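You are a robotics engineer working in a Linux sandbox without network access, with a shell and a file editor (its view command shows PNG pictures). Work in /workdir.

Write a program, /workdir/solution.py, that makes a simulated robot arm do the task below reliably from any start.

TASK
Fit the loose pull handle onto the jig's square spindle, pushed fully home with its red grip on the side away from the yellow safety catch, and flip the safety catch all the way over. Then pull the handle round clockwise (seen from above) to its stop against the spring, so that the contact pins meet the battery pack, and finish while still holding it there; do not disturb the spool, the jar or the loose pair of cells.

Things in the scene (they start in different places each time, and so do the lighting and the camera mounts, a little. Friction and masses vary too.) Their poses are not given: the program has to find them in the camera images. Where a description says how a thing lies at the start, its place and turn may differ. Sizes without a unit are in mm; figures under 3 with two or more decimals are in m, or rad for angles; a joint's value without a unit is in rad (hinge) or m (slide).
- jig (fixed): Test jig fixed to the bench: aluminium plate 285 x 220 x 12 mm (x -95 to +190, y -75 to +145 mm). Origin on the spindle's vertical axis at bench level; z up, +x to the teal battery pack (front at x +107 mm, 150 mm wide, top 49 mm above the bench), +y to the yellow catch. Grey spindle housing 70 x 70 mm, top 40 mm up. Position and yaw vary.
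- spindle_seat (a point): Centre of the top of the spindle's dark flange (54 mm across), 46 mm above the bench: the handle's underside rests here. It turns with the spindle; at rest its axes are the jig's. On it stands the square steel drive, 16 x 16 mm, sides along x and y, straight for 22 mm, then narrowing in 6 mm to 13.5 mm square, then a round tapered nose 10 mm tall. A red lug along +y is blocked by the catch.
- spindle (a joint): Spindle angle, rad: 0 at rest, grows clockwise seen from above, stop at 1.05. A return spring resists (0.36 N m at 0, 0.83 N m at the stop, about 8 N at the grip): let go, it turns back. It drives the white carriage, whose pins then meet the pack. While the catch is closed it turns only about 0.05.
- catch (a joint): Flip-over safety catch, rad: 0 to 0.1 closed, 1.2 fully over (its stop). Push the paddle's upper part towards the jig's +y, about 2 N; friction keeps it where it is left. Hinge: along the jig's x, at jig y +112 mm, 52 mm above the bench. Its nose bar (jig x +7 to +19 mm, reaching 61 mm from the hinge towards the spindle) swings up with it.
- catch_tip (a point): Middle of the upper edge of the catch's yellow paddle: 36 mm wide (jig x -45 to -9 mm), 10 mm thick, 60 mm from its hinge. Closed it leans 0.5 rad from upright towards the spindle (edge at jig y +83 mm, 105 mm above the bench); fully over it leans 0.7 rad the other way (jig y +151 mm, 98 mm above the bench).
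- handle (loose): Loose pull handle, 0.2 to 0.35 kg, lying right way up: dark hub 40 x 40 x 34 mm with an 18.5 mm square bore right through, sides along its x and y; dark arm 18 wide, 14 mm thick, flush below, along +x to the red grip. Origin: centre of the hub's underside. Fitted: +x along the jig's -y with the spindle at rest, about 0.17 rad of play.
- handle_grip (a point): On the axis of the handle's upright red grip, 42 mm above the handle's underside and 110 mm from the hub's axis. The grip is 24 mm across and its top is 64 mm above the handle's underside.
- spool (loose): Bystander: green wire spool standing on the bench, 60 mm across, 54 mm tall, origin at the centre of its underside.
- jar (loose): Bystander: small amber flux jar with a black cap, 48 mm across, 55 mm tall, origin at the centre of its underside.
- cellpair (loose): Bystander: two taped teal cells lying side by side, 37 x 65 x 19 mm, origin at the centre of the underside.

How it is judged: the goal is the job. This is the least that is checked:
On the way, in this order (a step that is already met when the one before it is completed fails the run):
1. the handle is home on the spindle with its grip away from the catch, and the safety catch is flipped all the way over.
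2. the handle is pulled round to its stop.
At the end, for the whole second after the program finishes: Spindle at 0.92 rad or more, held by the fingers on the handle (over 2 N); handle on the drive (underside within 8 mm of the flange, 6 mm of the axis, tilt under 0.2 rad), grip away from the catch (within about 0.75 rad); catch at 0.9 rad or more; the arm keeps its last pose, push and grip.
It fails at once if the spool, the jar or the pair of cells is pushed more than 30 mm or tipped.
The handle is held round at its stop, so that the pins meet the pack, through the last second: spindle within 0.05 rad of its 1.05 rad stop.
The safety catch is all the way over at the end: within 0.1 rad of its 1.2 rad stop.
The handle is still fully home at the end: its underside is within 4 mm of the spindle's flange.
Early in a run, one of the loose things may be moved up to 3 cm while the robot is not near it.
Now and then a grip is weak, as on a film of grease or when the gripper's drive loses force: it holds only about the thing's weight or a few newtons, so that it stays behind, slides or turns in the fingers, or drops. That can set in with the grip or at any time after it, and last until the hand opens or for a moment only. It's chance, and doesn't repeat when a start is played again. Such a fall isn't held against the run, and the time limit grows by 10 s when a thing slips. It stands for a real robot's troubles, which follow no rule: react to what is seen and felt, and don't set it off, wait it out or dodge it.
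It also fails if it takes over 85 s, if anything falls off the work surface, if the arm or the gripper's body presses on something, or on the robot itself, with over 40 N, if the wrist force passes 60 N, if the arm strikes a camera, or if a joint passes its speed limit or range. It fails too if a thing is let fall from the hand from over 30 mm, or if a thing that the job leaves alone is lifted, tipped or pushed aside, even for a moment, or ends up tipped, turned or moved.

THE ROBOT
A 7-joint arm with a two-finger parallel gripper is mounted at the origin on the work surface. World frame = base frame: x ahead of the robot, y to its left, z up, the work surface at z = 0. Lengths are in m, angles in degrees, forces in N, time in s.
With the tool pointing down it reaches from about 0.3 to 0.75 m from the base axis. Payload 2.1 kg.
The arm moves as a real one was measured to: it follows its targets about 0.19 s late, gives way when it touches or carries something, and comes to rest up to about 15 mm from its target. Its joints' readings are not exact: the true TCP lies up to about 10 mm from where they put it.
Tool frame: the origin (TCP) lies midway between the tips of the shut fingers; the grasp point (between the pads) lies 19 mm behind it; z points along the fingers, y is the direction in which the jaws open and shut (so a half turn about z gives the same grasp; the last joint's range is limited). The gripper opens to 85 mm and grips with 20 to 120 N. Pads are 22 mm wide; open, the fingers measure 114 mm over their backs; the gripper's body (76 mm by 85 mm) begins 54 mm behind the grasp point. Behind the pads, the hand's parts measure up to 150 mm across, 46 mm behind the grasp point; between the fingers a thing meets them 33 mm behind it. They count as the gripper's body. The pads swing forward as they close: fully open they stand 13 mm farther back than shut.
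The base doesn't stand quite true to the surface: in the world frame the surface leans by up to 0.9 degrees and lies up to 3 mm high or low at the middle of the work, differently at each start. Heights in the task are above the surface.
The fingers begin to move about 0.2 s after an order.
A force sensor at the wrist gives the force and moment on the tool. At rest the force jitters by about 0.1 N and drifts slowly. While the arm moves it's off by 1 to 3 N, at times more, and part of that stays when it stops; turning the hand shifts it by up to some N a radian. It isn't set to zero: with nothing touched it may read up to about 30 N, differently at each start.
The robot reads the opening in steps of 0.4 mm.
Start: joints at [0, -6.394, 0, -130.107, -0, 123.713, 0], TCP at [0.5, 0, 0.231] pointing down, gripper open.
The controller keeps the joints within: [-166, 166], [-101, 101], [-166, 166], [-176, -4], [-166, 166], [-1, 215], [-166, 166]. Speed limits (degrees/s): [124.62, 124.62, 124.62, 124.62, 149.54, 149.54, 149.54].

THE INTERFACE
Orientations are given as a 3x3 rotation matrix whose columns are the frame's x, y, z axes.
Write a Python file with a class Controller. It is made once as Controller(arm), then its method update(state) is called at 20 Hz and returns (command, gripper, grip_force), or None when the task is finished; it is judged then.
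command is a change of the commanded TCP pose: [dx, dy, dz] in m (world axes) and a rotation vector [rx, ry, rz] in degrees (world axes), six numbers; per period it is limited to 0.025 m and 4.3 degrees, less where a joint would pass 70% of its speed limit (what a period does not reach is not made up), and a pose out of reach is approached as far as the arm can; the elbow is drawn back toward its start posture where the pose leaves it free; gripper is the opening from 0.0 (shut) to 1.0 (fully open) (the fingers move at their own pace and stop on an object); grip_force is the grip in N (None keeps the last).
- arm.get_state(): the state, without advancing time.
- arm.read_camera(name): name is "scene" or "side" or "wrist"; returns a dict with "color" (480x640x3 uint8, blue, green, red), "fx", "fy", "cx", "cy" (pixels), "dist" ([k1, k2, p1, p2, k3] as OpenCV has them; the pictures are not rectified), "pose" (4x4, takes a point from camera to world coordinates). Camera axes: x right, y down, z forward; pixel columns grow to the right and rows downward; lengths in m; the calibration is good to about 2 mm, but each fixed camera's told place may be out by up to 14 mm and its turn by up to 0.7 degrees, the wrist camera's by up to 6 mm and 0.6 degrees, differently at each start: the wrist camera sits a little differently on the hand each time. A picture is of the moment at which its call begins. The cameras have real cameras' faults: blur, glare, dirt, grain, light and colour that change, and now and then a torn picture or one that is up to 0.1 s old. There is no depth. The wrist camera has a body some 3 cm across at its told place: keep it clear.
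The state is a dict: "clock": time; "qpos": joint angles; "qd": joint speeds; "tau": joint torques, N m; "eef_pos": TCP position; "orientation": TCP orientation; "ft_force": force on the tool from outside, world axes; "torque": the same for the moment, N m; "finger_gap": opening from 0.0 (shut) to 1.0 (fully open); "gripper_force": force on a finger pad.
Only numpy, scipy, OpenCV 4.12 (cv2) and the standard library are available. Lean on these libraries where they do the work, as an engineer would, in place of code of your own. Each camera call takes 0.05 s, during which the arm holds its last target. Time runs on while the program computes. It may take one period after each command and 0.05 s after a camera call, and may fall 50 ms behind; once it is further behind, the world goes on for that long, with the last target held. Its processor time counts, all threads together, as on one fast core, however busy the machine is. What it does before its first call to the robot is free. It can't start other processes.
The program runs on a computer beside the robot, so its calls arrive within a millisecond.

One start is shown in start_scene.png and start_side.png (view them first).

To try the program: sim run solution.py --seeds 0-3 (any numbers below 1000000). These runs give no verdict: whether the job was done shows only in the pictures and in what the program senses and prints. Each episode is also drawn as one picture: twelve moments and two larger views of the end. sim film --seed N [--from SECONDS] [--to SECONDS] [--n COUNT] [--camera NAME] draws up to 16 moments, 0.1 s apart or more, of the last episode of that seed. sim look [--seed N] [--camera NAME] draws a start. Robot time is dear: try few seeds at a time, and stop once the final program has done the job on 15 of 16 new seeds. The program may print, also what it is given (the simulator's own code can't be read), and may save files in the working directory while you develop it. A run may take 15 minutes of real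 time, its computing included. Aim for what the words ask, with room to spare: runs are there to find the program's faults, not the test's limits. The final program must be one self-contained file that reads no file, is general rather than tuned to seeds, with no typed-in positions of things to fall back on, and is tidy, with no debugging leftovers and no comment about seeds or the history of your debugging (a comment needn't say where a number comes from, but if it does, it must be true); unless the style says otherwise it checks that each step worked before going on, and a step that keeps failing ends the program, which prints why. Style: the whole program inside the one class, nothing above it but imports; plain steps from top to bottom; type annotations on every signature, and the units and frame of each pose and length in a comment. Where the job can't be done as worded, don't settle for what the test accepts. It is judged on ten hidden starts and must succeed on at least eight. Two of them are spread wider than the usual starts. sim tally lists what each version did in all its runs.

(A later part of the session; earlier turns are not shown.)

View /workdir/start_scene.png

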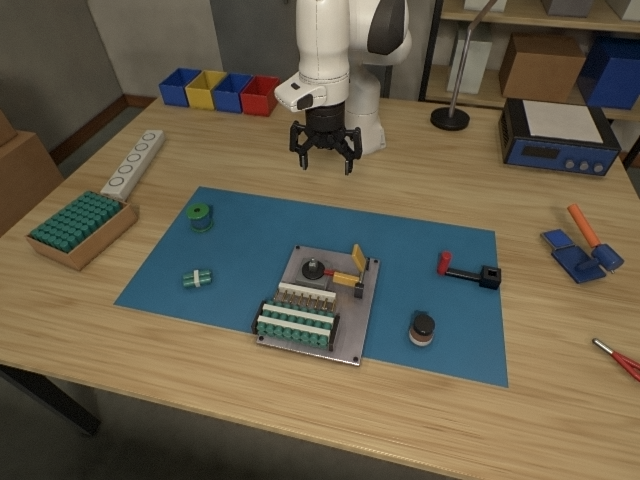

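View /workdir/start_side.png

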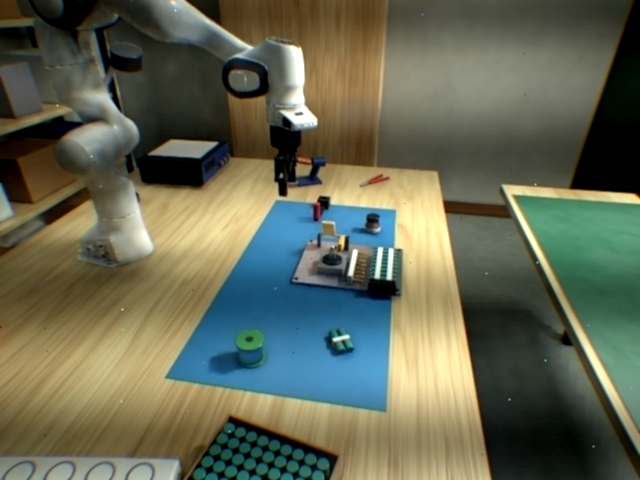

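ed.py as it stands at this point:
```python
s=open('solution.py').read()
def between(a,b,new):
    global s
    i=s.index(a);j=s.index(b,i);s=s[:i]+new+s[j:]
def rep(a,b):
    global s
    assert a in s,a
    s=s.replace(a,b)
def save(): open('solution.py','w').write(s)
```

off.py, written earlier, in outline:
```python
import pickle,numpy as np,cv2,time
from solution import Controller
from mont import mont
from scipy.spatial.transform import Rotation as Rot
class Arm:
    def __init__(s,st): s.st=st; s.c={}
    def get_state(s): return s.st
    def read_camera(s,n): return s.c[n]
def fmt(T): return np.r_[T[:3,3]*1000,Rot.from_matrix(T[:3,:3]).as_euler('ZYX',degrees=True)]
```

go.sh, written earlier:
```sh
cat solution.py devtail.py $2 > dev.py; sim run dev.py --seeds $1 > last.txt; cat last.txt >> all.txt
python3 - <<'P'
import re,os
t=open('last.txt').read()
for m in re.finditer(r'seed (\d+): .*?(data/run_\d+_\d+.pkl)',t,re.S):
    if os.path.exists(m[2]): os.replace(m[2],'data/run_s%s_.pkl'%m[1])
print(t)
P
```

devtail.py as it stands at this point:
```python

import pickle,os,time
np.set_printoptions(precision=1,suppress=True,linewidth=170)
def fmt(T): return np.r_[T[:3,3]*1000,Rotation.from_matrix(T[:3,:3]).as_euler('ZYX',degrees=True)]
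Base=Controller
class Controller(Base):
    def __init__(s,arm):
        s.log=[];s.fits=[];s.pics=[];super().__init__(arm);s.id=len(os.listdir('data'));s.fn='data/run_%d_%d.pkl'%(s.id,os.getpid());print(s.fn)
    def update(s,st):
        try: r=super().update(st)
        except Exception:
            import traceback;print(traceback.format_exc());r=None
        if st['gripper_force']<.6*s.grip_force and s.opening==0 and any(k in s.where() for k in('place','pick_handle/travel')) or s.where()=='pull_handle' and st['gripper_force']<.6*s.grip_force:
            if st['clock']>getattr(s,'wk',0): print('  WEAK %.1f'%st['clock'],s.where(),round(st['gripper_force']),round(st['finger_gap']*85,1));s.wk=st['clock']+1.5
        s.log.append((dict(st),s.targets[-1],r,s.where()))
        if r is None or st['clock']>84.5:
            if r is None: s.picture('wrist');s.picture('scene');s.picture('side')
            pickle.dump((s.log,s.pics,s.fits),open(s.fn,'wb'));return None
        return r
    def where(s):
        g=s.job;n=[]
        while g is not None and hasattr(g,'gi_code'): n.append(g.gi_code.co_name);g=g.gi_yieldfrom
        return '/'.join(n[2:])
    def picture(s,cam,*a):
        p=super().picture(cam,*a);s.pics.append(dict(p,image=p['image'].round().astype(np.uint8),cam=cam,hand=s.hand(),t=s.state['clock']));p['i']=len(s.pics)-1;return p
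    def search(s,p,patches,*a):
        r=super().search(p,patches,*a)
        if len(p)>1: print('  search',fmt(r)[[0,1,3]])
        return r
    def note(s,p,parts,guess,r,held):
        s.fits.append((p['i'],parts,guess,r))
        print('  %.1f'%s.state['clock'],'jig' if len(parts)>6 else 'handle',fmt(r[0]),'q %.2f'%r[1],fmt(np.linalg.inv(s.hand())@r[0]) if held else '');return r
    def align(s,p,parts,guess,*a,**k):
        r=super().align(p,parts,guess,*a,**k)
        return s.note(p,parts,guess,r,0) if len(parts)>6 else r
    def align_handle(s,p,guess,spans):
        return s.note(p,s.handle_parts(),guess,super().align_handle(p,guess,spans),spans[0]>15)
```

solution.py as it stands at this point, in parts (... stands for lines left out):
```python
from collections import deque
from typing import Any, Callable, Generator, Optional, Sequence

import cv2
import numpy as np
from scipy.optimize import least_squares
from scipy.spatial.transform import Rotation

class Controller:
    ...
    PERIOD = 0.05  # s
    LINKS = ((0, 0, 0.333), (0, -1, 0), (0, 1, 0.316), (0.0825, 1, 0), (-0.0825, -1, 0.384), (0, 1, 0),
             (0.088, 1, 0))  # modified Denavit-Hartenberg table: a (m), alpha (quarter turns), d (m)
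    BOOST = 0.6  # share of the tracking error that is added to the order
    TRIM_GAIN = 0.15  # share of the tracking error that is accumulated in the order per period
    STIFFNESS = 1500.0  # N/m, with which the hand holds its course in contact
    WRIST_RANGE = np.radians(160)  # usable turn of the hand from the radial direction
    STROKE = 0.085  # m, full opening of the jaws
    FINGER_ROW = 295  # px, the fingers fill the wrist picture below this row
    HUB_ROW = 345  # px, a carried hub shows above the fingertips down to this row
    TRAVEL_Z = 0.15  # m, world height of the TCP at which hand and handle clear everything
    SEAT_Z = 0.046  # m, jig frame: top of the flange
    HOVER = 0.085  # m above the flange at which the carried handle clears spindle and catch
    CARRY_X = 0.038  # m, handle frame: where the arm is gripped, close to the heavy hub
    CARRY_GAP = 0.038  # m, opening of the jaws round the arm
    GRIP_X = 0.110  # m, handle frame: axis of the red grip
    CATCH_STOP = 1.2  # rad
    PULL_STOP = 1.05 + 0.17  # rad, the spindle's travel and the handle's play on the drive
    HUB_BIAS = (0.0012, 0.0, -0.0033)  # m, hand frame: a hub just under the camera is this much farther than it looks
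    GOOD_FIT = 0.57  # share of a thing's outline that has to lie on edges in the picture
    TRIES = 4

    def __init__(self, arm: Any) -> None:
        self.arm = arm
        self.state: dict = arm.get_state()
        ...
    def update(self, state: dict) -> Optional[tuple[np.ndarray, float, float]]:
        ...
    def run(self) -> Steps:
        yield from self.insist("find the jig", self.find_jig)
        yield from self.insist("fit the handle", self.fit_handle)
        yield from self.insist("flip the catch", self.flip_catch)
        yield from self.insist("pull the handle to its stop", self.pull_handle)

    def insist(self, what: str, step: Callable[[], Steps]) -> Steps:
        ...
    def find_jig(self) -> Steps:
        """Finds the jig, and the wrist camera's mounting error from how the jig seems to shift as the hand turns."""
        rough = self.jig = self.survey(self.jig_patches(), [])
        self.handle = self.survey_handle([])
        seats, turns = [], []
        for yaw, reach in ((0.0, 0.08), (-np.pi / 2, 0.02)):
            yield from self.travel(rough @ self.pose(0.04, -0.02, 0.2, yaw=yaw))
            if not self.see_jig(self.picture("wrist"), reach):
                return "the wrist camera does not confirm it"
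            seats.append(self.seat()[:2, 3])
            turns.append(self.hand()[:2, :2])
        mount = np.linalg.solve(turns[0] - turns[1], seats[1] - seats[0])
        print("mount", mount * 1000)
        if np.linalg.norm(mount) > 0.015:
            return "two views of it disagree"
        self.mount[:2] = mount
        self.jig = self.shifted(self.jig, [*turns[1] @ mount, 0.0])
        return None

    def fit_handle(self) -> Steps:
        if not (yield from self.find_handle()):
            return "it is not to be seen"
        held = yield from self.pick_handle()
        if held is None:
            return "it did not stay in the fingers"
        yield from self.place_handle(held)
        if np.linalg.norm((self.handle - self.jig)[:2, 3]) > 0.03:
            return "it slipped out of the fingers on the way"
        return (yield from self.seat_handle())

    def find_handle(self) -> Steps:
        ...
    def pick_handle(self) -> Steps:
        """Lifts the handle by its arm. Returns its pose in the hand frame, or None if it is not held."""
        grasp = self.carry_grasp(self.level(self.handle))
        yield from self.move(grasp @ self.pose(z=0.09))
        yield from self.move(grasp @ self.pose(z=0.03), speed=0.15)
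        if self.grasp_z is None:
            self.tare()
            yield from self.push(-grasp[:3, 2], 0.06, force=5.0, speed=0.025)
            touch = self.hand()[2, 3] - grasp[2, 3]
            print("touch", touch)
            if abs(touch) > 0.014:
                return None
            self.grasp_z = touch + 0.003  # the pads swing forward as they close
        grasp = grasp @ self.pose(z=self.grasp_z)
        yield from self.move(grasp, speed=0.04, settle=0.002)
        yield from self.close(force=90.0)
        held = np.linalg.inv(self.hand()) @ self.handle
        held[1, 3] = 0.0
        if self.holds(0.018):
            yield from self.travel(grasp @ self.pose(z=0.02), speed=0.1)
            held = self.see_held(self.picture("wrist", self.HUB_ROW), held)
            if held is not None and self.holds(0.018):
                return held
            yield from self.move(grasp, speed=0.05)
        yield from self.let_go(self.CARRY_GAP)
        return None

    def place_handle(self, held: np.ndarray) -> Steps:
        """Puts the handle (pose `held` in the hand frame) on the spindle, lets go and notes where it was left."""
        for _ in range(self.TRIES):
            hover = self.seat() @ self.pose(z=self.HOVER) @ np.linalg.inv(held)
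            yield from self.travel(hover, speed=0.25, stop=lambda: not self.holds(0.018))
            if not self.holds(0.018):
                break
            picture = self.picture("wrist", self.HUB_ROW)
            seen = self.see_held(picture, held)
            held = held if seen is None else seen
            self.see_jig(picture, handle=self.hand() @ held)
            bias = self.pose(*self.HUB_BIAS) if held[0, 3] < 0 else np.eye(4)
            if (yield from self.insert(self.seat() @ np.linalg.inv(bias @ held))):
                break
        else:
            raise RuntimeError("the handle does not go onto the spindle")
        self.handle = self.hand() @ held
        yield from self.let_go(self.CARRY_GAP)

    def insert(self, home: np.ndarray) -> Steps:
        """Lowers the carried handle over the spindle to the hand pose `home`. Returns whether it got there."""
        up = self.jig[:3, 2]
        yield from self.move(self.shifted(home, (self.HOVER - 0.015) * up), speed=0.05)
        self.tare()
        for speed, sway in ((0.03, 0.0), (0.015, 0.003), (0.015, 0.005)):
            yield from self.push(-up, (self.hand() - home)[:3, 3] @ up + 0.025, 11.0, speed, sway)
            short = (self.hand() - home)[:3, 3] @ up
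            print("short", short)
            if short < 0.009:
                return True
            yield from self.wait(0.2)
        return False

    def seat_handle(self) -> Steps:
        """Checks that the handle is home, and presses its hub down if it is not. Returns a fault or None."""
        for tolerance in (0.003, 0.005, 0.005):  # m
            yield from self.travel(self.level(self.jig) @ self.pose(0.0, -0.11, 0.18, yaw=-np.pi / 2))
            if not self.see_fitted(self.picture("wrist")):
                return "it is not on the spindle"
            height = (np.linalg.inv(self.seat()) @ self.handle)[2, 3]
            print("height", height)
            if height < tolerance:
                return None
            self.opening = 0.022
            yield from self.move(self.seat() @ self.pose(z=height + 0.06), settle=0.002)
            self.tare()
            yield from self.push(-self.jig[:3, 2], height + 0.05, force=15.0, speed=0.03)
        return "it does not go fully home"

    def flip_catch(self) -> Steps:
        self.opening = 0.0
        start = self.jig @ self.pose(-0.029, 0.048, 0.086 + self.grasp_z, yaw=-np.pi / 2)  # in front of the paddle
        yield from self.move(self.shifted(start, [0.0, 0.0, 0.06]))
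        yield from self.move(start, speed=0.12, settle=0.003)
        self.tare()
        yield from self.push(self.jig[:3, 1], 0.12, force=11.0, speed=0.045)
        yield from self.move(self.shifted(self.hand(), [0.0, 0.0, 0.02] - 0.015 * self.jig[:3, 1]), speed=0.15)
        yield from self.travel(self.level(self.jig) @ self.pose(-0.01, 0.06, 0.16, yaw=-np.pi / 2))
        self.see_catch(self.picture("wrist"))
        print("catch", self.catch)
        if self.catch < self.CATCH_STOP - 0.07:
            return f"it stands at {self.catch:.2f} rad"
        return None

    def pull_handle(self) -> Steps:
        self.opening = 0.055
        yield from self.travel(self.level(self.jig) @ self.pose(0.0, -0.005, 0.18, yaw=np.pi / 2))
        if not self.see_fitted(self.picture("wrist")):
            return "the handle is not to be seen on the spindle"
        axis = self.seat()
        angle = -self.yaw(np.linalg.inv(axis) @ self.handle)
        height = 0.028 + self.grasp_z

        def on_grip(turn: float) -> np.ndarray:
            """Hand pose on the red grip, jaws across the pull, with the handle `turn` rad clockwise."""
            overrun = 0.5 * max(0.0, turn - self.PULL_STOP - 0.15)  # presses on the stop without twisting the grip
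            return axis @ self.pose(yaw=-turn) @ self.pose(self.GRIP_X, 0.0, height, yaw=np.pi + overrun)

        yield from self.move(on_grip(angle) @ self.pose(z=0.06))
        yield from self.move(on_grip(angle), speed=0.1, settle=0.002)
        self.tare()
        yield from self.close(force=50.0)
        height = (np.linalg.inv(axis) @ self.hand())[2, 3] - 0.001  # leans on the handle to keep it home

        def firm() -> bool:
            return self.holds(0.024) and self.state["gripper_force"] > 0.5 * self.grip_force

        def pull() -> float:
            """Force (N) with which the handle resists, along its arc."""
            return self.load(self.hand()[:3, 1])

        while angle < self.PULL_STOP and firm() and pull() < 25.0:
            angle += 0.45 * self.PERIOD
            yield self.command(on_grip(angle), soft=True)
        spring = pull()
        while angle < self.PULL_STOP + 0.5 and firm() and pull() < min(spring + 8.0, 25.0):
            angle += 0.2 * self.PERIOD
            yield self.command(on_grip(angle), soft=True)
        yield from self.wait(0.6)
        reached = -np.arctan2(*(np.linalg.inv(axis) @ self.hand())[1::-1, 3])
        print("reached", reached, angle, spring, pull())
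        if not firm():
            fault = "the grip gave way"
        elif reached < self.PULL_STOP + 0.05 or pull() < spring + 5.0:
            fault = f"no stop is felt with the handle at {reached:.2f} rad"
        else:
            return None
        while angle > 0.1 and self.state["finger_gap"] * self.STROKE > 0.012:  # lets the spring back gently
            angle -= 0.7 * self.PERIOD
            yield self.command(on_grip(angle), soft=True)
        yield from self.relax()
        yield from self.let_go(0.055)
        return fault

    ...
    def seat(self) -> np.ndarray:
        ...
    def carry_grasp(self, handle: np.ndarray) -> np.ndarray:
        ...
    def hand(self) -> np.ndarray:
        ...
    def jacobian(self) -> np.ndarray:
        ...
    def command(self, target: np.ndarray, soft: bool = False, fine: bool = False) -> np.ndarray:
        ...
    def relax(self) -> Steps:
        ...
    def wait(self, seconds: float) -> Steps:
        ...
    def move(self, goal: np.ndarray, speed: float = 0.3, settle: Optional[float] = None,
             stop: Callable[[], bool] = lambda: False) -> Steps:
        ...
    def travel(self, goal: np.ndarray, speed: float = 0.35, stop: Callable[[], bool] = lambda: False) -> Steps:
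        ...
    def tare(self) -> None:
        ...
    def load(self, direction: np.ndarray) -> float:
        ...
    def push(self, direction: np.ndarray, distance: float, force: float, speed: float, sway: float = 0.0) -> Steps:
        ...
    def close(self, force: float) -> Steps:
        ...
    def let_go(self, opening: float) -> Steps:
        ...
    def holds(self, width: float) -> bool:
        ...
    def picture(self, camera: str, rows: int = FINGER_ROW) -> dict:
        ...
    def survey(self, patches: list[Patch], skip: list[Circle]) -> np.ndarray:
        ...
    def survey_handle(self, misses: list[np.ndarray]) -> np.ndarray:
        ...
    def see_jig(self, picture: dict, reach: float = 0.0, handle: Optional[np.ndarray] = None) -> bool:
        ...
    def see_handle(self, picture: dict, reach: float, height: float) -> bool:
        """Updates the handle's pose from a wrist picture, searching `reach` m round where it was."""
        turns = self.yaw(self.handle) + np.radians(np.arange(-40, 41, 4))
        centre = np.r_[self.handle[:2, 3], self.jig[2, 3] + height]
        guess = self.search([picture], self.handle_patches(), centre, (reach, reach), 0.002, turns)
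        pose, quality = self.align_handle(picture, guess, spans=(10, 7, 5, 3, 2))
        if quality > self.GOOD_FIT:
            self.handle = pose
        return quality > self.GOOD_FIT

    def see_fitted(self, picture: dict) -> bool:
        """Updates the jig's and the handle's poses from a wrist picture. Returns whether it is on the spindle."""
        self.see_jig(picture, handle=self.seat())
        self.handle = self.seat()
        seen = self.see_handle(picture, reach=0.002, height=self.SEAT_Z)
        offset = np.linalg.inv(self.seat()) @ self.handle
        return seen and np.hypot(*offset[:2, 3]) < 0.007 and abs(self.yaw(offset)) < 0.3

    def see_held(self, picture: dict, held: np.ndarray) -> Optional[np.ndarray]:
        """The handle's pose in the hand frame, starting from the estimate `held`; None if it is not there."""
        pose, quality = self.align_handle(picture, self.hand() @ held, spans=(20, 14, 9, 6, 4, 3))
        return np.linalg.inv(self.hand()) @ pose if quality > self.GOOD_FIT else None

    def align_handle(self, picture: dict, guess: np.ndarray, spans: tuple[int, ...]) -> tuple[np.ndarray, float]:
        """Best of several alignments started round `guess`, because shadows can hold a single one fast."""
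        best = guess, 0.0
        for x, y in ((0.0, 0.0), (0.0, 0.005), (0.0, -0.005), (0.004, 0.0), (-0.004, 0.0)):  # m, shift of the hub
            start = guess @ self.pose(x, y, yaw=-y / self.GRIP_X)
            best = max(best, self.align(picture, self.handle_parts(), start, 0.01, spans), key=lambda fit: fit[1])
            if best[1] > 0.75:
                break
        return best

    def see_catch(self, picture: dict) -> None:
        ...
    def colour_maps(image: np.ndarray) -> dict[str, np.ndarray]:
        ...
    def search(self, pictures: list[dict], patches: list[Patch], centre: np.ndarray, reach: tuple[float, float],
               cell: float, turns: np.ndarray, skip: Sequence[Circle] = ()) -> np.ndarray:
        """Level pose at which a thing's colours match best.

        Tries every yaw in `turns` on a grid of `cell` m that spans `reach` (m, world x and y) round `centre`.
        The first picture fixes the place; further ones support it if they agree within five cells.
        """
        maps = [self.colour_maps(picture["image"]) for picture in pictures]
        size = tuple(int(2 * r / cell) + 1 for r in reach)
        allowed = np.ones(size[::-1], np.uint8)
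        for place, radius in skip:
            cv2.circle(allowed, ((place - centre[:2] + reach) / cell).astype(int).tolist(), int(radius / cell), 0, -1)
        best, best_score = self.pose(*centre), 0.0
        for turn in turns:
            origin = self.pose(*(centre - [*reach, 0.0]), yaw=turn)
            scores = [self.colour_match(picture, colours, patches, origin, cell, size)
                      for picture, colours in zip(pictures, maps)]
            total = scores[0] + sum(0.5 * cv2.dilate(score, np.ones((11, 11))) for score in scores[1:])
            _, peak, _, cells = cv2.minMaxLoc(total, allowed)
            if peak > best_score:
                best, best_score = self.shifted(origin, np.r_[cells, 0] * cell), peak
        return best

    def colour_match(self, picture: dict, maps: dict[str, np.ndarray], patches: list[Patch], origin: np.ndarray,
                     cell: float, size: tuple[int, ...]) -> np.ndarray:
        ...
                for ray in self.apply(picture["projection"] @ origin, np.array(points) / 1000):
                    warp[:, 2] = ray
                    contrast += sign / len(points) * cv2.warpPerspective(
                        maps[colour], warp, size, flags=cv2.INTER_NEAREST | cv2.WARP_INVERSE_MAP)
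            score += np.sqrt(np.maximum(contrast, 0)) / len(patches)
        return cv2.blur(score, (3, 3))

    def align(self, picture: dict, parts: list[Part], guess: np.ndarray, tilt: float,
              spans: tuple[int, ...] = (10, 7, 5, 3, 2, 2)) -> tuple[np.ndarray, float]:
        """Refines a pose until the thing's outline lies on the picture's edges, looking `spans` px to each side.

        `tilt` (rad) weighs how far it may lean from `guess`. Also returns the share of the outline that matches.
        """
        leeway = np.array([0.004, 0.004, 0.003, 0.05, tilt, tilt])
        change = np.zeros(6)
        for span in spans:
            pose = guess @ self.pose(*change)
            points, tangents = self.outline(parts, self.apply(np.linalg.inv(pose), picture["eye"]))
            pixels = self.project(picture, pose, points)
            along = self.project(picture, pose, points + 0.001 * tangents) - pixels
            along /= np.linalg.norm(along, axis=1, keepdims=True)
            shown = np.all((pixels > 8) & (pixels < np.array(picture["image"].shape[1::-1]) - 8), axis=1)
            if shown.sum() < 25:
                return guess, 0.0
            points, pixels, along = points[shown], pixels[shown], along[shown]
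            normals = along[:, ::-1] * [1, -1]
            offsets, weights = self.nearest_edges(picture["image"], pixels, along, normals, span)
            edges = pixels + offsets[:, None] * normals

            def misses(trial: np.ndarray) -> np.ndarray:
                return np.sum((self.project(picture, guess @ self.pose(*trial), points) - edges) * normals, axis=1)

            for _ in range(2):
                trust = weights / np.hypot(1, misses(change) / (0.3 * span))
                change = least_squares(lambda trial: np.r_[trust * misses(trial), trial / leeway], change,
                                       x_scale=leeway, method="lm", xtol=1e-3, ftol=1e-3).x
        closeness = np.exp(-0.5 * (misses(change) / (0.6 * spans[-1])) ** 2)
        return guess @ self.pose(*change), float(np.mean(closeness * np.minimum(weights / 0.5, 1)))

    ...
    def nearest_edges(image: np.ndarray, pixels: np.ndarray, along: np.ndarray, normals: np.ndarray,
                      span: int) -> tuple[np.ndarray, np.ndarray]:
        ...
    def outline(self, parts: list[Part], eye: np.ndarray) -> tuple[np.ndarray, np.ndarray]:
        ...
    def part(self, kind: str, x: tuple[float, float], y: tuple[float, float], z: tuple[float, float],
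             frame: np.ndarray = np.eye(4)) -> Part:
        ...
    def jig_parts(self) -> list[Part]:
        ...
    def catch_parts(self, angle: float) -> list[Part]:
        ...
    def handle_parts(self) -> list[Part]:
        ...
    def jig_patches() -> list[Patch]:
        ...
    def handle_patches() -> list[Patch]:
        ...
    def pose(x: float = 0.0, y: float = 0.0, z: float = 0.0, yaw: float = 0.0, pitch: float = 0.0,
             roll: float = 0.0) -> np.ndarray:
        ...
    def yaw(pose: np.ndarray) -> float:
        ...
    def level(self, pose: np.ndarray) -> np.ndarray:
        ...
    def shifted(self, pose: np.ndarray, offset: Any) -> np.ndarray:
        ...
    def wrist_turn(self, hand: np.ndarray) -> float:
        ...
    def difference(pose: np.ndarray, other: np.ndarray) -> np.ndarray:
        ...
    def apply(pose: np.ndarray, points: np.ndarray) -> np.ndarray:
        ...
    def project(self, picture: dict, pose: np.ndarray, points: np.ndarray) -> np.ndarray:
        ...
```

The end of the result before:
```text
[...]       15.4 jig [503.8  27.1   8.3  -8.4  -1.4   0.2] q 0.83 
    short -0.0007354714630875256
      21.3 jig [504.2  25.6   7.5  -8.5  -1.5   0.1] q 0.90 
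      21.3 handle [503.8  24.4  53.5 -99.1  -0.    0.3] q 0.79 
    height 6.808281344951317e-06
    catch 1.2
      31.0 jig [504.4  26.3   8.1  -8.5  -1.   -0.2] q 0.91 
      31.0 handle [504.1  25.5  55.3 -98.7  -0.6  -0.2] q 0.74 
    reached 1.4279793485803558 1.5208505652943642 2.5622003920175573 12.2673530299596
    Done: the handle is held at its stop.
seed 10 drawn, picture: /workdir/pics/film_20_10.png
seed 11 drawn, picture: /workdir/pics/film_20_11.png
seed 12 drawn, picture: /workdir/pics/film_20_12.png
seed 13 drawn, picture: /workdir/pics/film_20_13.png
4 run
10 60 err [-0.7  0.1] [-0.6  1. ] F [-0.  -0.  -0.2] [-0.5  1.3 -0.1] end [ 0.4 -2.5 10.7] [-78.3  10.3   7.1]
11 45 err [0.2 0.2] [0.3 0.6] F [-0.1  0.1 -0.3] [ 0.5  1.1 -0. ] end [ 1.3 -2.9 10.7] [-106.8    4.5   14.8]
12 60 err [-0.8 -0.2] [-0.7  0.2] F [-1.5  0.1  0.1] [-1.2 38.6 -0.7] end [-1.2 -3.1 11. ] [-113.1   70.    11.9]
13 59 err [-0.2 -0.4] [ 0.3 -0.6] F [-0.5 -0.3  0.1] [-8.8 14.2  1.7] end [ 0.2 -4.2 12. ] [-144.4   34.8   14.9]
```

```bash
cd /workdir && cp solution.py sol_v8.py && cat > e1.py <<'P'
from ed import *
rep('        print("mount", mount * 1000)\n','')
rep('            print("touch", touch)\n','')
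rep('        print("catch", self.catch)\n','')
rep('            print("height", height)\n','')
rep('        print("reached", reached, angle, spring, pull())\n','')
rep('''            short = (self.hand() - home)[:3, 3] @ up
            print("short", short)
            if short < 0.009:
''','''            if (self.hand() - home)[:3, 3] @ up < 0.009:
''')
rep("  # m, hand frame: a hub just under the camera is this much farther than it looks","  # m, hand frame: where a hub just under the camera is, from where it looks")
rep('''        yield from self.place_handle(held)
        if np.linalg.norm((self.handle - self.jig)[:2, 3]) > 0.03:
            return "it slipped out of the fingers on the way"
        return (yield from self.seat_handle())
''','''        origin = self.level(self.hand())
        fault = yield from self.place_handle(held)
        if fault and self.holds(0.018):
            yield from self.set_down(origin)
        self.handle = self.hand() @ held
        yield from self.let_go(self.CARRY_GAP)
        if fault and np.linalg.norm((self.handle - self.jig)[:2, 3]) > 0.03:
            return fault
        return (yield from self.seat_handle())
''')
between('    def place_handle','    def insert','''    def place_handle(self, held: np.ndarray) -> Steps:
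        """Carries the handle (pose `held` in the hand frame) onto the spindle. Returns a fault or None."""
        for _ in range(2):
            hover = self.seat() @ self.pose(z=self.HOVER) @ np.linalg.inv(held)
            yield from self.travel(hover, speed=0.25, stop=lambda: not self.holds(0.018))
            if not self.holds(0.018):
                return "it slipped out of the fingers"
            picture = self.picture("wrist", self.HUB_ROW)
            seen = self.see_held(picture, held)
            if seen is None:
                continue
            held = seen
            self.see_jig(picture, handle=self.hand() @ held)
            bias = self.pose(*self.HUB_BIAS) if held[0, 3] < 0 else np.eye(4)
            if (yield from self.insert(self.seat() @ np.linalg.inv(bias @ held))):
                return None
        return "it does not go onto the spindle as it is held"

    def set_down(self, origin: np.ndarray) -> Steps:
        """Takes the carried handle back to the hand pose `origin` and lowers it until it touches."""
        yield from self.travel(self.shifted(origin, [0.0, 0.0, self.TRAVEL_Z - origin[2, 3]]), speed=0.25)
        yield from self.travel(origin @ self.pose(z=0.03), speed=0.15)
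        self.tare()
        yield from self.push(-origin[:3, 2], 0.055, force=6.0, speed=0.04)

''')
save()
P
python3 e1.py
cat > drop_t.py <<'P'

Dev=Controller
class Controller(Dev):
    def update(s,st):
        r=super().update(st)
        if r is None: return r
        w=s.where();d=np.linalg.norm((s.hand()-s.jig@s.pose(0,-.038))[:2,3]);z=s.hand()[2,3]-s.jig[2,3]
        if not hasattr(s,'td') and 'place_handle' in w and (COND): s.td=st['clock'];print('DROP',s.td,d,z)
        if hasattr(s,'td') and st['clock']<s.td+.45: return r[0],.215,20.
        if hasattr(s,'td') and st['clock']>s.td+1 and w.startswith('flip_catch'):
            pickle.dump((s.log,s.pics,s.fits),open(s.fn,'wb'));return None
        return r
P
sed 's/COND/d<.22 and z>.1/' drop_t.py > d1.py; sed 's/COND/d<.02/' drop_t.py > d2.py
sh go.sh 14 d1.py; sh go.sh 15 d2.py
```

```text
seed 14: ran (46.41 s, 4.31 s of it while the program computed)
  peaks (forces smoothed over 0.04 s; joint_speed as a share of its limit): {'wrist_N': 9.07, 'joint_speed': 0.52}
  printed:
    data/run_17_1948.pkl
      search [450.  86.  10.]
      search [ 462.  464. -110.]
      2.0 jig [458.6  79.1   2.5  11.6  -0.1  -0.6] q 0.76 
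      4.3 jig [457.5  75.3   5.1  12.4  -0.9  -0.2] q 0.80 
      6.5 handle [473.4 459.    4.7 -97.   -0.5   1. ] q 0.82 
      12.5 handle [475.5 462.2  30.8 -96.8  -0.2   1.1] q 0.84 [-40.    0.6   2.    0.2  -0.2   1.1]
    DROP 14.275 0.2115878608674492 0.1359280836969863
      WEAK 14.5 fit_handle/place_handle/travel/move 1 18.0
      WEAK 16.1 fit_handle/place_handle/travel/wait 0 0.0
    16.7 s: could not fit the handle: it slipped out of the fingers.
      18.3 handle [511.5 191.4   2.3 -77.6   0.4   0.5] q 0.49 
      18.3 handle [484.7 169.3  23.9 -42.9  -0.2  -0. ] q 0.41 
      18.3 handle [477.1 174.8  58.1 -46.5  -0.2  -0.4] q 0.39 
      search [630.  50. 150.]
      23.3 handle [637.5  32.8   5.6 149.2  -0.   -0. ] q 0.31 
      23.3 handle [639.   36.7  32.5 152.7  -0.   -0.4] q 0.30 
      23.3 handle [645.4  32.9  57.1 152.   -0.1   0.3] q 0.30 
      search [ 642.  140. -160.]
      26.7 handle [ 599.9  184.1    2.5 -121.9   -0.     0.5] q 0.40 
      26.7 handle [ 605.9  183.3   32.3 -124.1    0.2   -0.1] q 0.35 
      26.7 handle [ 604.4  178.6   57.7 -125.4    0.2   -0.3] q 0.33 
    26.7 s: could not fit the handle: it is not to be seen.
      28.3 handle [ 600.2  184.3    3.9 -122.5   -0.     0.2] q 0.37 
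      28.3 handle [ 596.7  188.3   28.6 -119.1    0.    -0. ] q 0.35 
      28.3 handle [ 600.4  186.6   53.5 -120.6    0.1    0. ] q 0.33 
      search [630.  50. 150.]
      31.8 handle [641.2  38.7   3.3 152.2   0.1  -0.4] q 0.31 
      31.8 handle [637.9  37.5  31.7 152.9  -0.2  -0.5] q 0.30 
      31.8 handle [642.8  34.   53.5 151.3  -0.2  -0.5] q 0.32 
      search [ 642.  146. -160.]
      35.4 handle [ 600.2  183.     3.4 -121.5   -0.1    0.2] q 0.38 
      35.4 handle [ 596.8  188.9   29.  -118.7   -0.     0.3] q 0.36 
      35.4 handle [ 600.6  181.6   57.4 -123.6    0.4   -0.3] q 0.38 
    35.4 s: could not fit the handle: it is not to be seen.
      36.9 handle [ 598.9  184.7    2.7 -121.8   -0.1    0.5] q 0.37 
      36.9 handle [ 596.5  189.5   32.2 -118.7   -0.1    0.2] q 0.34 
      36.9 handle [ 603.7  184.8   55.  -123.2    0.2   -0.5] q 0.34 
      search [630.  50. 150.]
      40.4 handle [639.2  36.8   4.2 151.4  -0.1  -0.4] q 0.32 
      40.4 handle [636.5  37.8  29.1 153.5   0.1  -0.6] q 0.31 
      40.4 handle [646.4  31.   53.5 153.2   0.3   0.6] q 0.31 
      search [ 642.  140. -160.]
      44.1 handle [ 599.7  184.5    1.9 -120.5    0.1    0.1] q 0.36 
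      44.1 handle [ 607.6  183.8   33.7 -124.3    0.1   -0. ] q 0.34 
      44.1 handle [ 607.8  183.2   51.1 -124.9   -0.     0. ] q 0.34 
    44.1 s: could not fit the handle: it is not to be seen.
    Stopped: could not fit the handle in 4 tries.
seed 14 drawn, picture: /workdir/pics/film_21_14.png
1 run

seed 15: ran (48.77 s, 4.97 s of it while the program computed)
  peaks (forces smoothed over 0.04 s; joint_speed as a share of its limit): {'wrist_N': 9.63, 'joint_speed': 0.52}
  printed:
    data/run_18_7802.pkl
      search [498. -16. -20.]
      search [564. 182. 100.]
      2.1 jig [500.2 -30.3   2.3 -16.1  -0.7   0.3] q 0.81 
      4.3 jig [494.7 -23.7   5.4 -16.1  -1.1  -0.2] q 0.80 
      8.5 handle [566.9 195.1   9.9  90.6  -0.7  -1.3] q 0.78 
      14.1 handle [568.3 198.5  30.1  90.7  -0.1  -0.8] q 0.74 [-35.2   0.1  -1.8   0.1  -0.1  -0.7]
    DROP 17.8667 0.019339188946290727 0.13272241167191925
      WEAK 18.1 fit_handle/place_handle/travel 0 18.0
      21.0 jig [500.9 -24.7   3.9 -16.   -1.1  -0.1] q 0.79 
      21.0 handle [ 499.1  -18.    53.  -101.8   -0.2   -0.4] q 0.37 
    21.0 s: could not fit the handle: it is not on the spindle.
      22.4 handle [ 491.7  -17.1   -9.6 -100.     0.7   -0.7] q 0.40 
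      22.4 handle [489.6  -8.9  28.2 -97.8   0.1  -0.6] q 0.37 
      22.4 handle [ 497.7   -6.    50.1 -100.3    0.2    0. ] q 0.34 
      search [402. -34. -40.]
      25.2 handle [398.3 -44.3   2.  -46.5   0.1   0.3] q 0.29 
      25.2 handle [404.5 -45.7  29.9 -50.2  -0.1   0.5] q 0.28 
      25.2 handle [375.6 -49.6  55.3 -36.2   0.1   0.2] q 0.26 
      search [ 492. -232.   90.]
      29.1 handle [ 421.4 -227.3    2.8   60.7    0.2    0.1] q 0.19 
      29.1 handle [ 447.9 -252.7   37.5   72.9    0.1    0.3] q 0.20 
      29.1 handle [ 445.8 -252.7   51.1   71.4    0.6    0.3] q 0.22 
    29.1 s: could not fit the handle: it is not to be seen.
      30.8 handle [ 458.9 -250.2    5.6   79.7    0.1   -0.1] q 0.19 
      30.8 handle [ 444.6 -249.    23.7   71.6    0.4   -0. ] q 0.21 
      30.8 handle [ 446.5 -252.8   47.6   72.     0.7    0.5] q 0.18 
      search [402. -34. -40.]
      34.3 handle [398.  -44.7   1.7 -46.4   0.1   0.3] q 0.29 
      34.3 handle [409.3 -45.2  24.7 -52.8   0.    0.4] q 0.27 
      34.3 handle [376.6 -39.4  50.1 -39.6   0.1  -0. ] q 0.26 
      search [ 492. -232.   90.]
      37.9 handle [ 421.4 -227.6    2.7   60.8    0.3    0.2] q 0.19 
      37.9 handle [ 443.7 -250.1   28.3   70.9    0.4    0.1] q 0.23 
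      37.9 handle [ 445.8 -253.2   50.7   71.6    0.6    0.4] q 0.19 
    37.9 s: could not fit the handle: it is not to be seen.
      39.2 handle [ 451.3 -249.2    7.4   75.6   -0.     0.1] q 0.21 
      39.2 handle [ 450.6 -251.1   24.2   74.9    0.5    0. ] q 0.20 
      39.2 handle [ 450.4 -254.2   48.1   74.2    0.6    0.5] q 0.17 
      search [402. -34. -40.]
      42.7 handle [397.7 -45.    1.6 -46.2   0.1   0.2] q 0.30 
      42.7 handle [468.1 -23.1  25.4 -86.4   0.2   0.2] q 0.37 
      42.7 handle [376.5 -39.3  50.3 -39.5   0.1   0.2] q 0.25 
      search [ 492. -232.   90.]
      46.4 handle [ 421.3 -227.5    3.    60.6    0.2    0.1] q 0.19 
      46.4 handle [ 442.1 -250.6   29.    69.8    0.1    0. ] q 0.21 
      46.4 handle [ 446.  -253.4   51.    71.6    0.6    0.4] q 0.19 
    46.4 s: could not fit the handle: it is not to be seen.
    Stopped: could not fit the handle in 4 tries.
seed 15 drawn, picture: /workdir/pics/film_22_15.png
1 run
```

```bash
cd /workdir && python3 - <<'P'
import glob
from off import *
ims=[]
for n in (14,15):
    log,pics,fits=pickle.load(open(glob.glob('data/run_s%s_*.pkl'%n)[0],'rb'))
    W=[p for p in pics if p['t']>18][:3]
    for p in W: ims.append(cv2.copyMakeBorder(p['image'],0,480-len(p['image']),0,0,0))
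mont(ims,'m.png',3)
P
```

View /workdir/m.png

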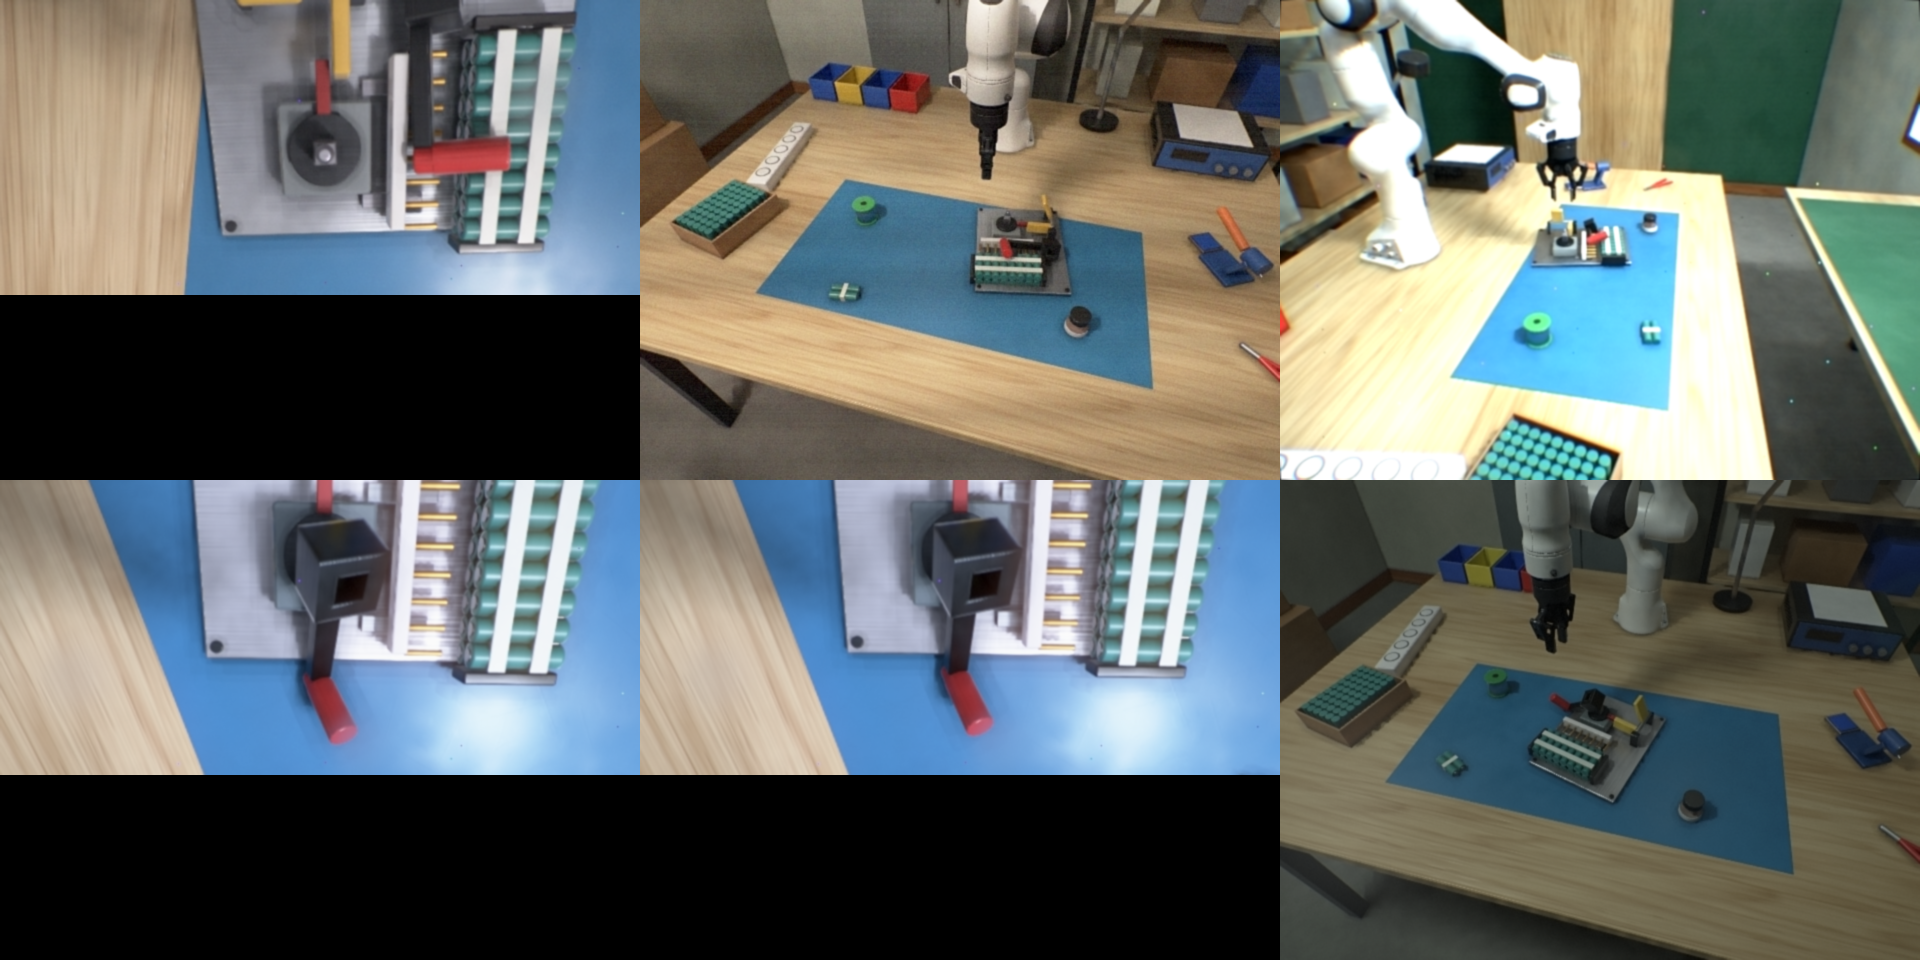

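```bash
cd /workdir && cat > e2.py <<'P'
from ed import *
rep('''               cell: float, turns: np.ndarray, skip: Sequence[Circle] = ()) -> np.ndarray:
        """Level pose at which a thing's colours match best.

        Tries every yaw in `turns` on a grid of `cell` m that spans `reach` (m, world x and y) round `centre`.
''','''               cell: float, turns: np.ndarray, skip: Sequence[Circle] = (),
               tilts: Sequence[tuple[float, float]] = ((0.0, 0.0),)) -> np.ndarray:
        """Pose at which a thing's colours match best.

        Tries every yaw in `turns` with every pitch and roll in `tilts`, on a grid of `cell` m that spans `reach`
        (m, world x and y) round `centre`.
''')
rep('''        for turn in turns:
            origin = self.pose(*(centre - [*reach, 0.0]), yaw=turn)
''','''        for turn, tilt in product(turns, tilts):
            origin = self.pose(*(centre - [*reach, 0.0]), turn, *tilt)
''')
rep('from typing','from itertools import product\nfrom typing')
rep('''    def see_fitted(''','''    def see_fallen(self, picture: dict) -> bool:
        """Updates the pose of a handle that has dropped near where it was and may lean on something."""
        turns = self.yaw(self.handle) + np.radians(np.arange(-40, 41, 8))
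        tilts = list(product(np.radians([-20, 0, 20, 40]), np.radians([-25, 0, 25])))
        fits = []
        for height in (0.0, 0.025, 0.05, 0.075):  # m, of the hub above the bench
            centre = np.r_[self.handle[:2, 3], self.jig[2, 3] + height]
            guess = self.search([picture], self.handle_patches(), centre, (0.09, 0.09), 0.003, turns, tilts=tilts)
            fits.append(self.align_handle(picture, guess, tilt=0.2, spans=(14, 10, 7, 5, 3, 2)))
        pose, quality = max(fits, key=lambda fit: fit[1])
        if quality > self.GOOD_FIT:
            self.handle = pose
        return quality > self.GOOD_FIT

    def see_fitted(''')
rep('guess, spans=(10, 7, 5, 3, 2))','guess, tilt=0.01, spans=(10, 7, 5, 3, 2))')
rep('held, spans=(20,','held, tilt=0.01, spans=(20,')
rep('''guess: np.ndarray, spans: tuple[int, ...]) -> tuple[np.ndarray, float]:
        """Best''','''guess: np.ndarray, tilt: float,
                     spans: tuple[int, ...]) -> tuple[np.ndarray, float]:
        """Best''')
rep('start, 0.01, spans)','start, tilt, spans)')
save()
P
python3 e2.py
sed -i 's/def align_handle(s,p,guess,spans)/def align_handle(s,p,guess,tilt,spans)/; s/align_handle(p,guess,spans)/align_handle(p,guess,tilt,spans)/; s/def search(s,p,patches,\*a):/def search(s,p,patches,*a,**k):/; s/super().search(p,patches,\*a)/super().search(p,patches,*a,**k)/' devtail.py
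cat > fall.py <<'P'
import glob,sys
from off import *
ims=[]
class K(Controller):
    def align_handle(s,p,g,tilt,spans):
        r=super().align_handle(p,g,tilt,spans);print('   ',fmt(g),fmt(r[0]),'%.2f'%r[1]);s.all.append(r);return r
for n,t0,cnt in eval(sys.argv[1]):
    log,pics,fits=pickle.load(open(glob.glob('data/run_s%s_*.pkl'%n)[0],'rb'));C=K(Arm(log[0][0]))
    C.jig=[r[0] for i,p,g,r in fits if len(p)>6 and r[1]>.5][-1]
    for i,p in [(i,p) for i,p in enumerate(pics) if p['t']>t0 and p['cam']=='wrist'][:cnt]:
        p=dict(p,image=p['image'].astype(np.float32));C.handle=p['hand']@C.pose(-.1);C.all=[];t=time.process_time()
        print(n,p['t'],C.see_fallen(p),time.process_time()-t);b=max(C.all,key=lambda r:r[1])
        ims.append(draw(C,p,[(b[0],C.handle_parts(),(0,255,255))],2)[:590])
mont(ims,'m.png',3,.5)
P
python3 fall.py '[(15,19,3),(14,17,2),(13,6,1)]'
```

View /workdir/m.png

```text
    [487.3  -5.9   3.9 -97.3   0.    0. ] [ 490.     0.5    4.6 -100.2    8.    -3.8] 0.43
    [478.3  -8.9  28.9 -89.3   0.    0. ] [471.4  -9.8  26.4 -90.2   9.8  -5.4] 0.40
    [493.3  -2.9  53.9 -97.3  20.    0. ] [494.5  -8.   59.4 -99.7  16.3  -3.4] 0.37
    [493.3   6.1  78.9 -97.3  20.    0. ] [ 500.5    2.8   81.5 -100.2   25.6    1. ] 0.38
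15 21.0167 False 4.001060865
    [ 513.6  -24.1    3.9 -121.5    0.   -25. ] [ 514.7  -23.5    1.  -122.4    6.5  -31.2] 0.36
    [480.6  -9.1  28.9 -89.5   0.    0. ] [478.9  -8.   32.8 -94.1   4.8  -6. ] 0.42
    [492.6  -6.1  53.9 -97.5  20.    0. ] [ 497.5   -9.9   62.5 -102.8   16.2   -8. ] 0.39
    [495.6  -3.1  78.9 -97.5  20.    0. ] [ 497.7   -9.5   68.6 -102.6   19.1   -7.9] 0.40
15 22.4083 False 4.063936992
    [463.  -53.9   3.9 -63.2  40.   25. ] [464.5 -53.    4.9 -72.2  39.9   8.9] 0.38
    [460.  -20.9  28.9 -79.2  20.    0. ] [466.5 -25.9  24.3 -82.7  20.4   0.8] 0.43
    [472.   -8.9  53.9 -79.2  20.   25. ] [463.7  -7.4  52.7 -77.6  23.   17. ] 0.33
    [460.  -23.9  78.9 -71.2  40.   25. ] [454.7 -26.9  72.1 -76.1  38.2   4.5] 0.35
15 25.175 False 4.227721882000001
    [531.8 174.2   5.1 -55.9 -20.   25. ] [534.3 180.2  -8.6 -54.6 -23.6  34. ] 0.46
    [495.8 171.2  30.1 -55.9  40.  -25. ] [500.8 171.7  25.  -62.1  38.  -35.4] 0.50
    [477.8 171.2  55.1 -47.9  20.  -25. ] [474.7 163.2  56.5 -45.6  13.6 -32.1] 0.45
    [477.8 165.2  80.1 -47.9  40.  -25. ] [476.7 168.3  84.4 -54.4  30.6 -41.3] 0.41
14 18.275 False 4.019634341
    [592.8  18.9   5.1 142.8 -20.   25. ] [589.8  21.3  -2.5 143.4 -27.6  28.5] 0.35
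    [637.8  33.9  30.1 150.8   0.    0. ] [637.9  40.   28.8 152.5  -2.7  -4. ] 0.35
    [634.8  42.9  55.1 150.8 -20.    0. ] [640.5  39.   47.  152.1  -5.7  -2.7] 0.33
    [622.8  12.9  80.1 142.8 -20.   25. ] [621.2  11.5  77.  139.5 -23.2  24.7] 0.35
14 23.2583 False 4.372006631999998
    [ 593.6 -221.7    8.1 -162.5    0.     0. ] [ 591.  -223.1    6.1 -162.1   -2.5    1.6] 0.78
    [ 599.6 -221.7   33.1 -162.5   20.     0. ] [ 592.5 -222.3   10.1 -161.9    0.8    1.7] 0.76
    [ 605.6 -215.7   58.1 -162.5   20.     0. ] [ 594.7 -220.    20.2 -160.9    6.5    2.2] 0.63
    [ 599.6 -218.7   83.1 -162.5   40.     0. ] [ 594.1 -222.3   73.6 -162.8   38.8   -3. ] 0.41
13 6.55 True 3.0222386750000005
```

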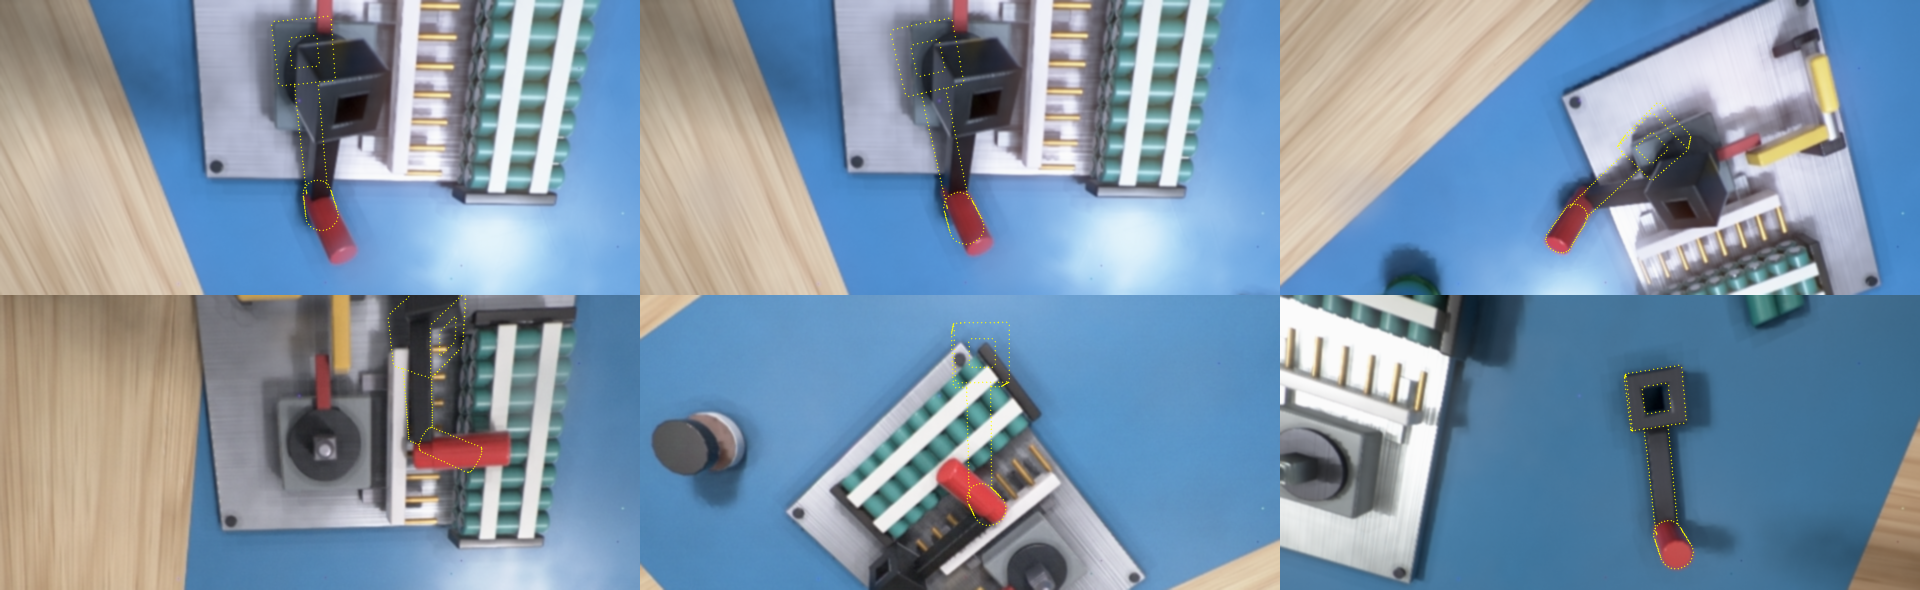

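```bash
cd /workdir && cat > e3.py <<'P'
from ed import *
between('    def see_fallen(','    def see_fitted(','''    def see_perched(self, picture: dict) -> bool:
        """Updates the pose of a handle that has dropped onto the spindle's nose and hangs there askew."""
        turns = self.yaw(self.seat()) + np.radians(np.arange(-24, 25, 6))
        tilts = list(product(np.radians(np.arange(0, 41, 10)), np.radians(np.arange(-30, 31, 10))))
        fits = []
        for height in (0.018, 0.03):  # m, of the hub above the flange
            centre = self.apply(self.seat(), np.array([0.0, 0.0, height]))
            guess = self.search([picture], self.handle_patches(), centre, (0.004, 0.004), 0.002, turns, tilts=tilts)
            fits.append(self.align_handle(picture, guess, tilt=0.2, spans=(14, 10, 7, 5, 3, 2)))
        pose, quality = max(fits, key=lambda fit: fit[1])
        if quality > self.GOOD_FIT:
            self.handle = pose
        return quality > self.GOOD_FIT

''')
save()
P
python3 e3.py; sed -i 's/see_fallen/see_perched/' fall.py; python3 fall.py '[(15,19,3),(14,17,1),(13,21,1),(13,1,1)]'
```

View /workdir/m.png

```text
    [ 497.7  -28.2   67.9 -112.    40.   -20. ] [ 500.9  -25.7   74.2 -112.3   36.2  -27.4] 0.69
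    [ 503.5  -20.1   79.9 -118.    40.   -30. ] [ 501.   -25.6   76.1 -112.3   36.7  -27.2] 0.68
15 21.0167 True 1.6854324580000002
    [ 495.7  -20.2   67.9 -112.    30.   -30. ] [ 501.4  -26.    73.3 -112.6   36.1  -27. ] 0.70
    [ 495.5  -26.1   79.9 -112.    40.   -30. ] [ 501.1  -26.    76.3 -112.5   36.8  -27. ] 0.70
15 22.4083 True 1.7844294130000002
    [ 503.7  -20.2   67.9 -112.    30.   -20. ] [ 503.4  -26.8   71.5 -113.1   35.8  -27.7] 0.75
    [ 503.5  -28.1   79.9 -106.    40.   -10. ] [ 502.   -26.8   75.1 -112.4   36.8  -27. ] 0.75
15 25.175 True 0.8922305489999998
    [452.5  77.2  69.1 -95.6   0.   20. ] [458.   83.9  73.4 -87.5   2.3  31.9] 0.34
    [452.3  79.2  81.1 -95.6   0.   20. ] [458.5  84.2  81.7 -88.    0.2  33.4] 0.38
14 18.275 False 1.925710168000001
    [503.3  22.7  72.1 -98.5  20.    0. ] [502.9  26.1  78.7 -97.6  24.5   2. ] 0.59
    [503.1  30.8  84.1 -98.5  30.    0. ] [502.8  26.1  80.  -97.5  25.    2.1] 0.58
13 21.2833 True 2.0390235269999994
    [ 499.3   30.7   72.1 -116.5   20.    10. ] [ 494.8   35.7   77.8 -113.1   18.9   15.3] 0.28
    [507.1  30.8  84.1 -74.5  20.   10. ] [501.7  30.9  84.2 -64.3  22.9  17.2] 0.33
13 1.95 False 1.9485322790000001
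```

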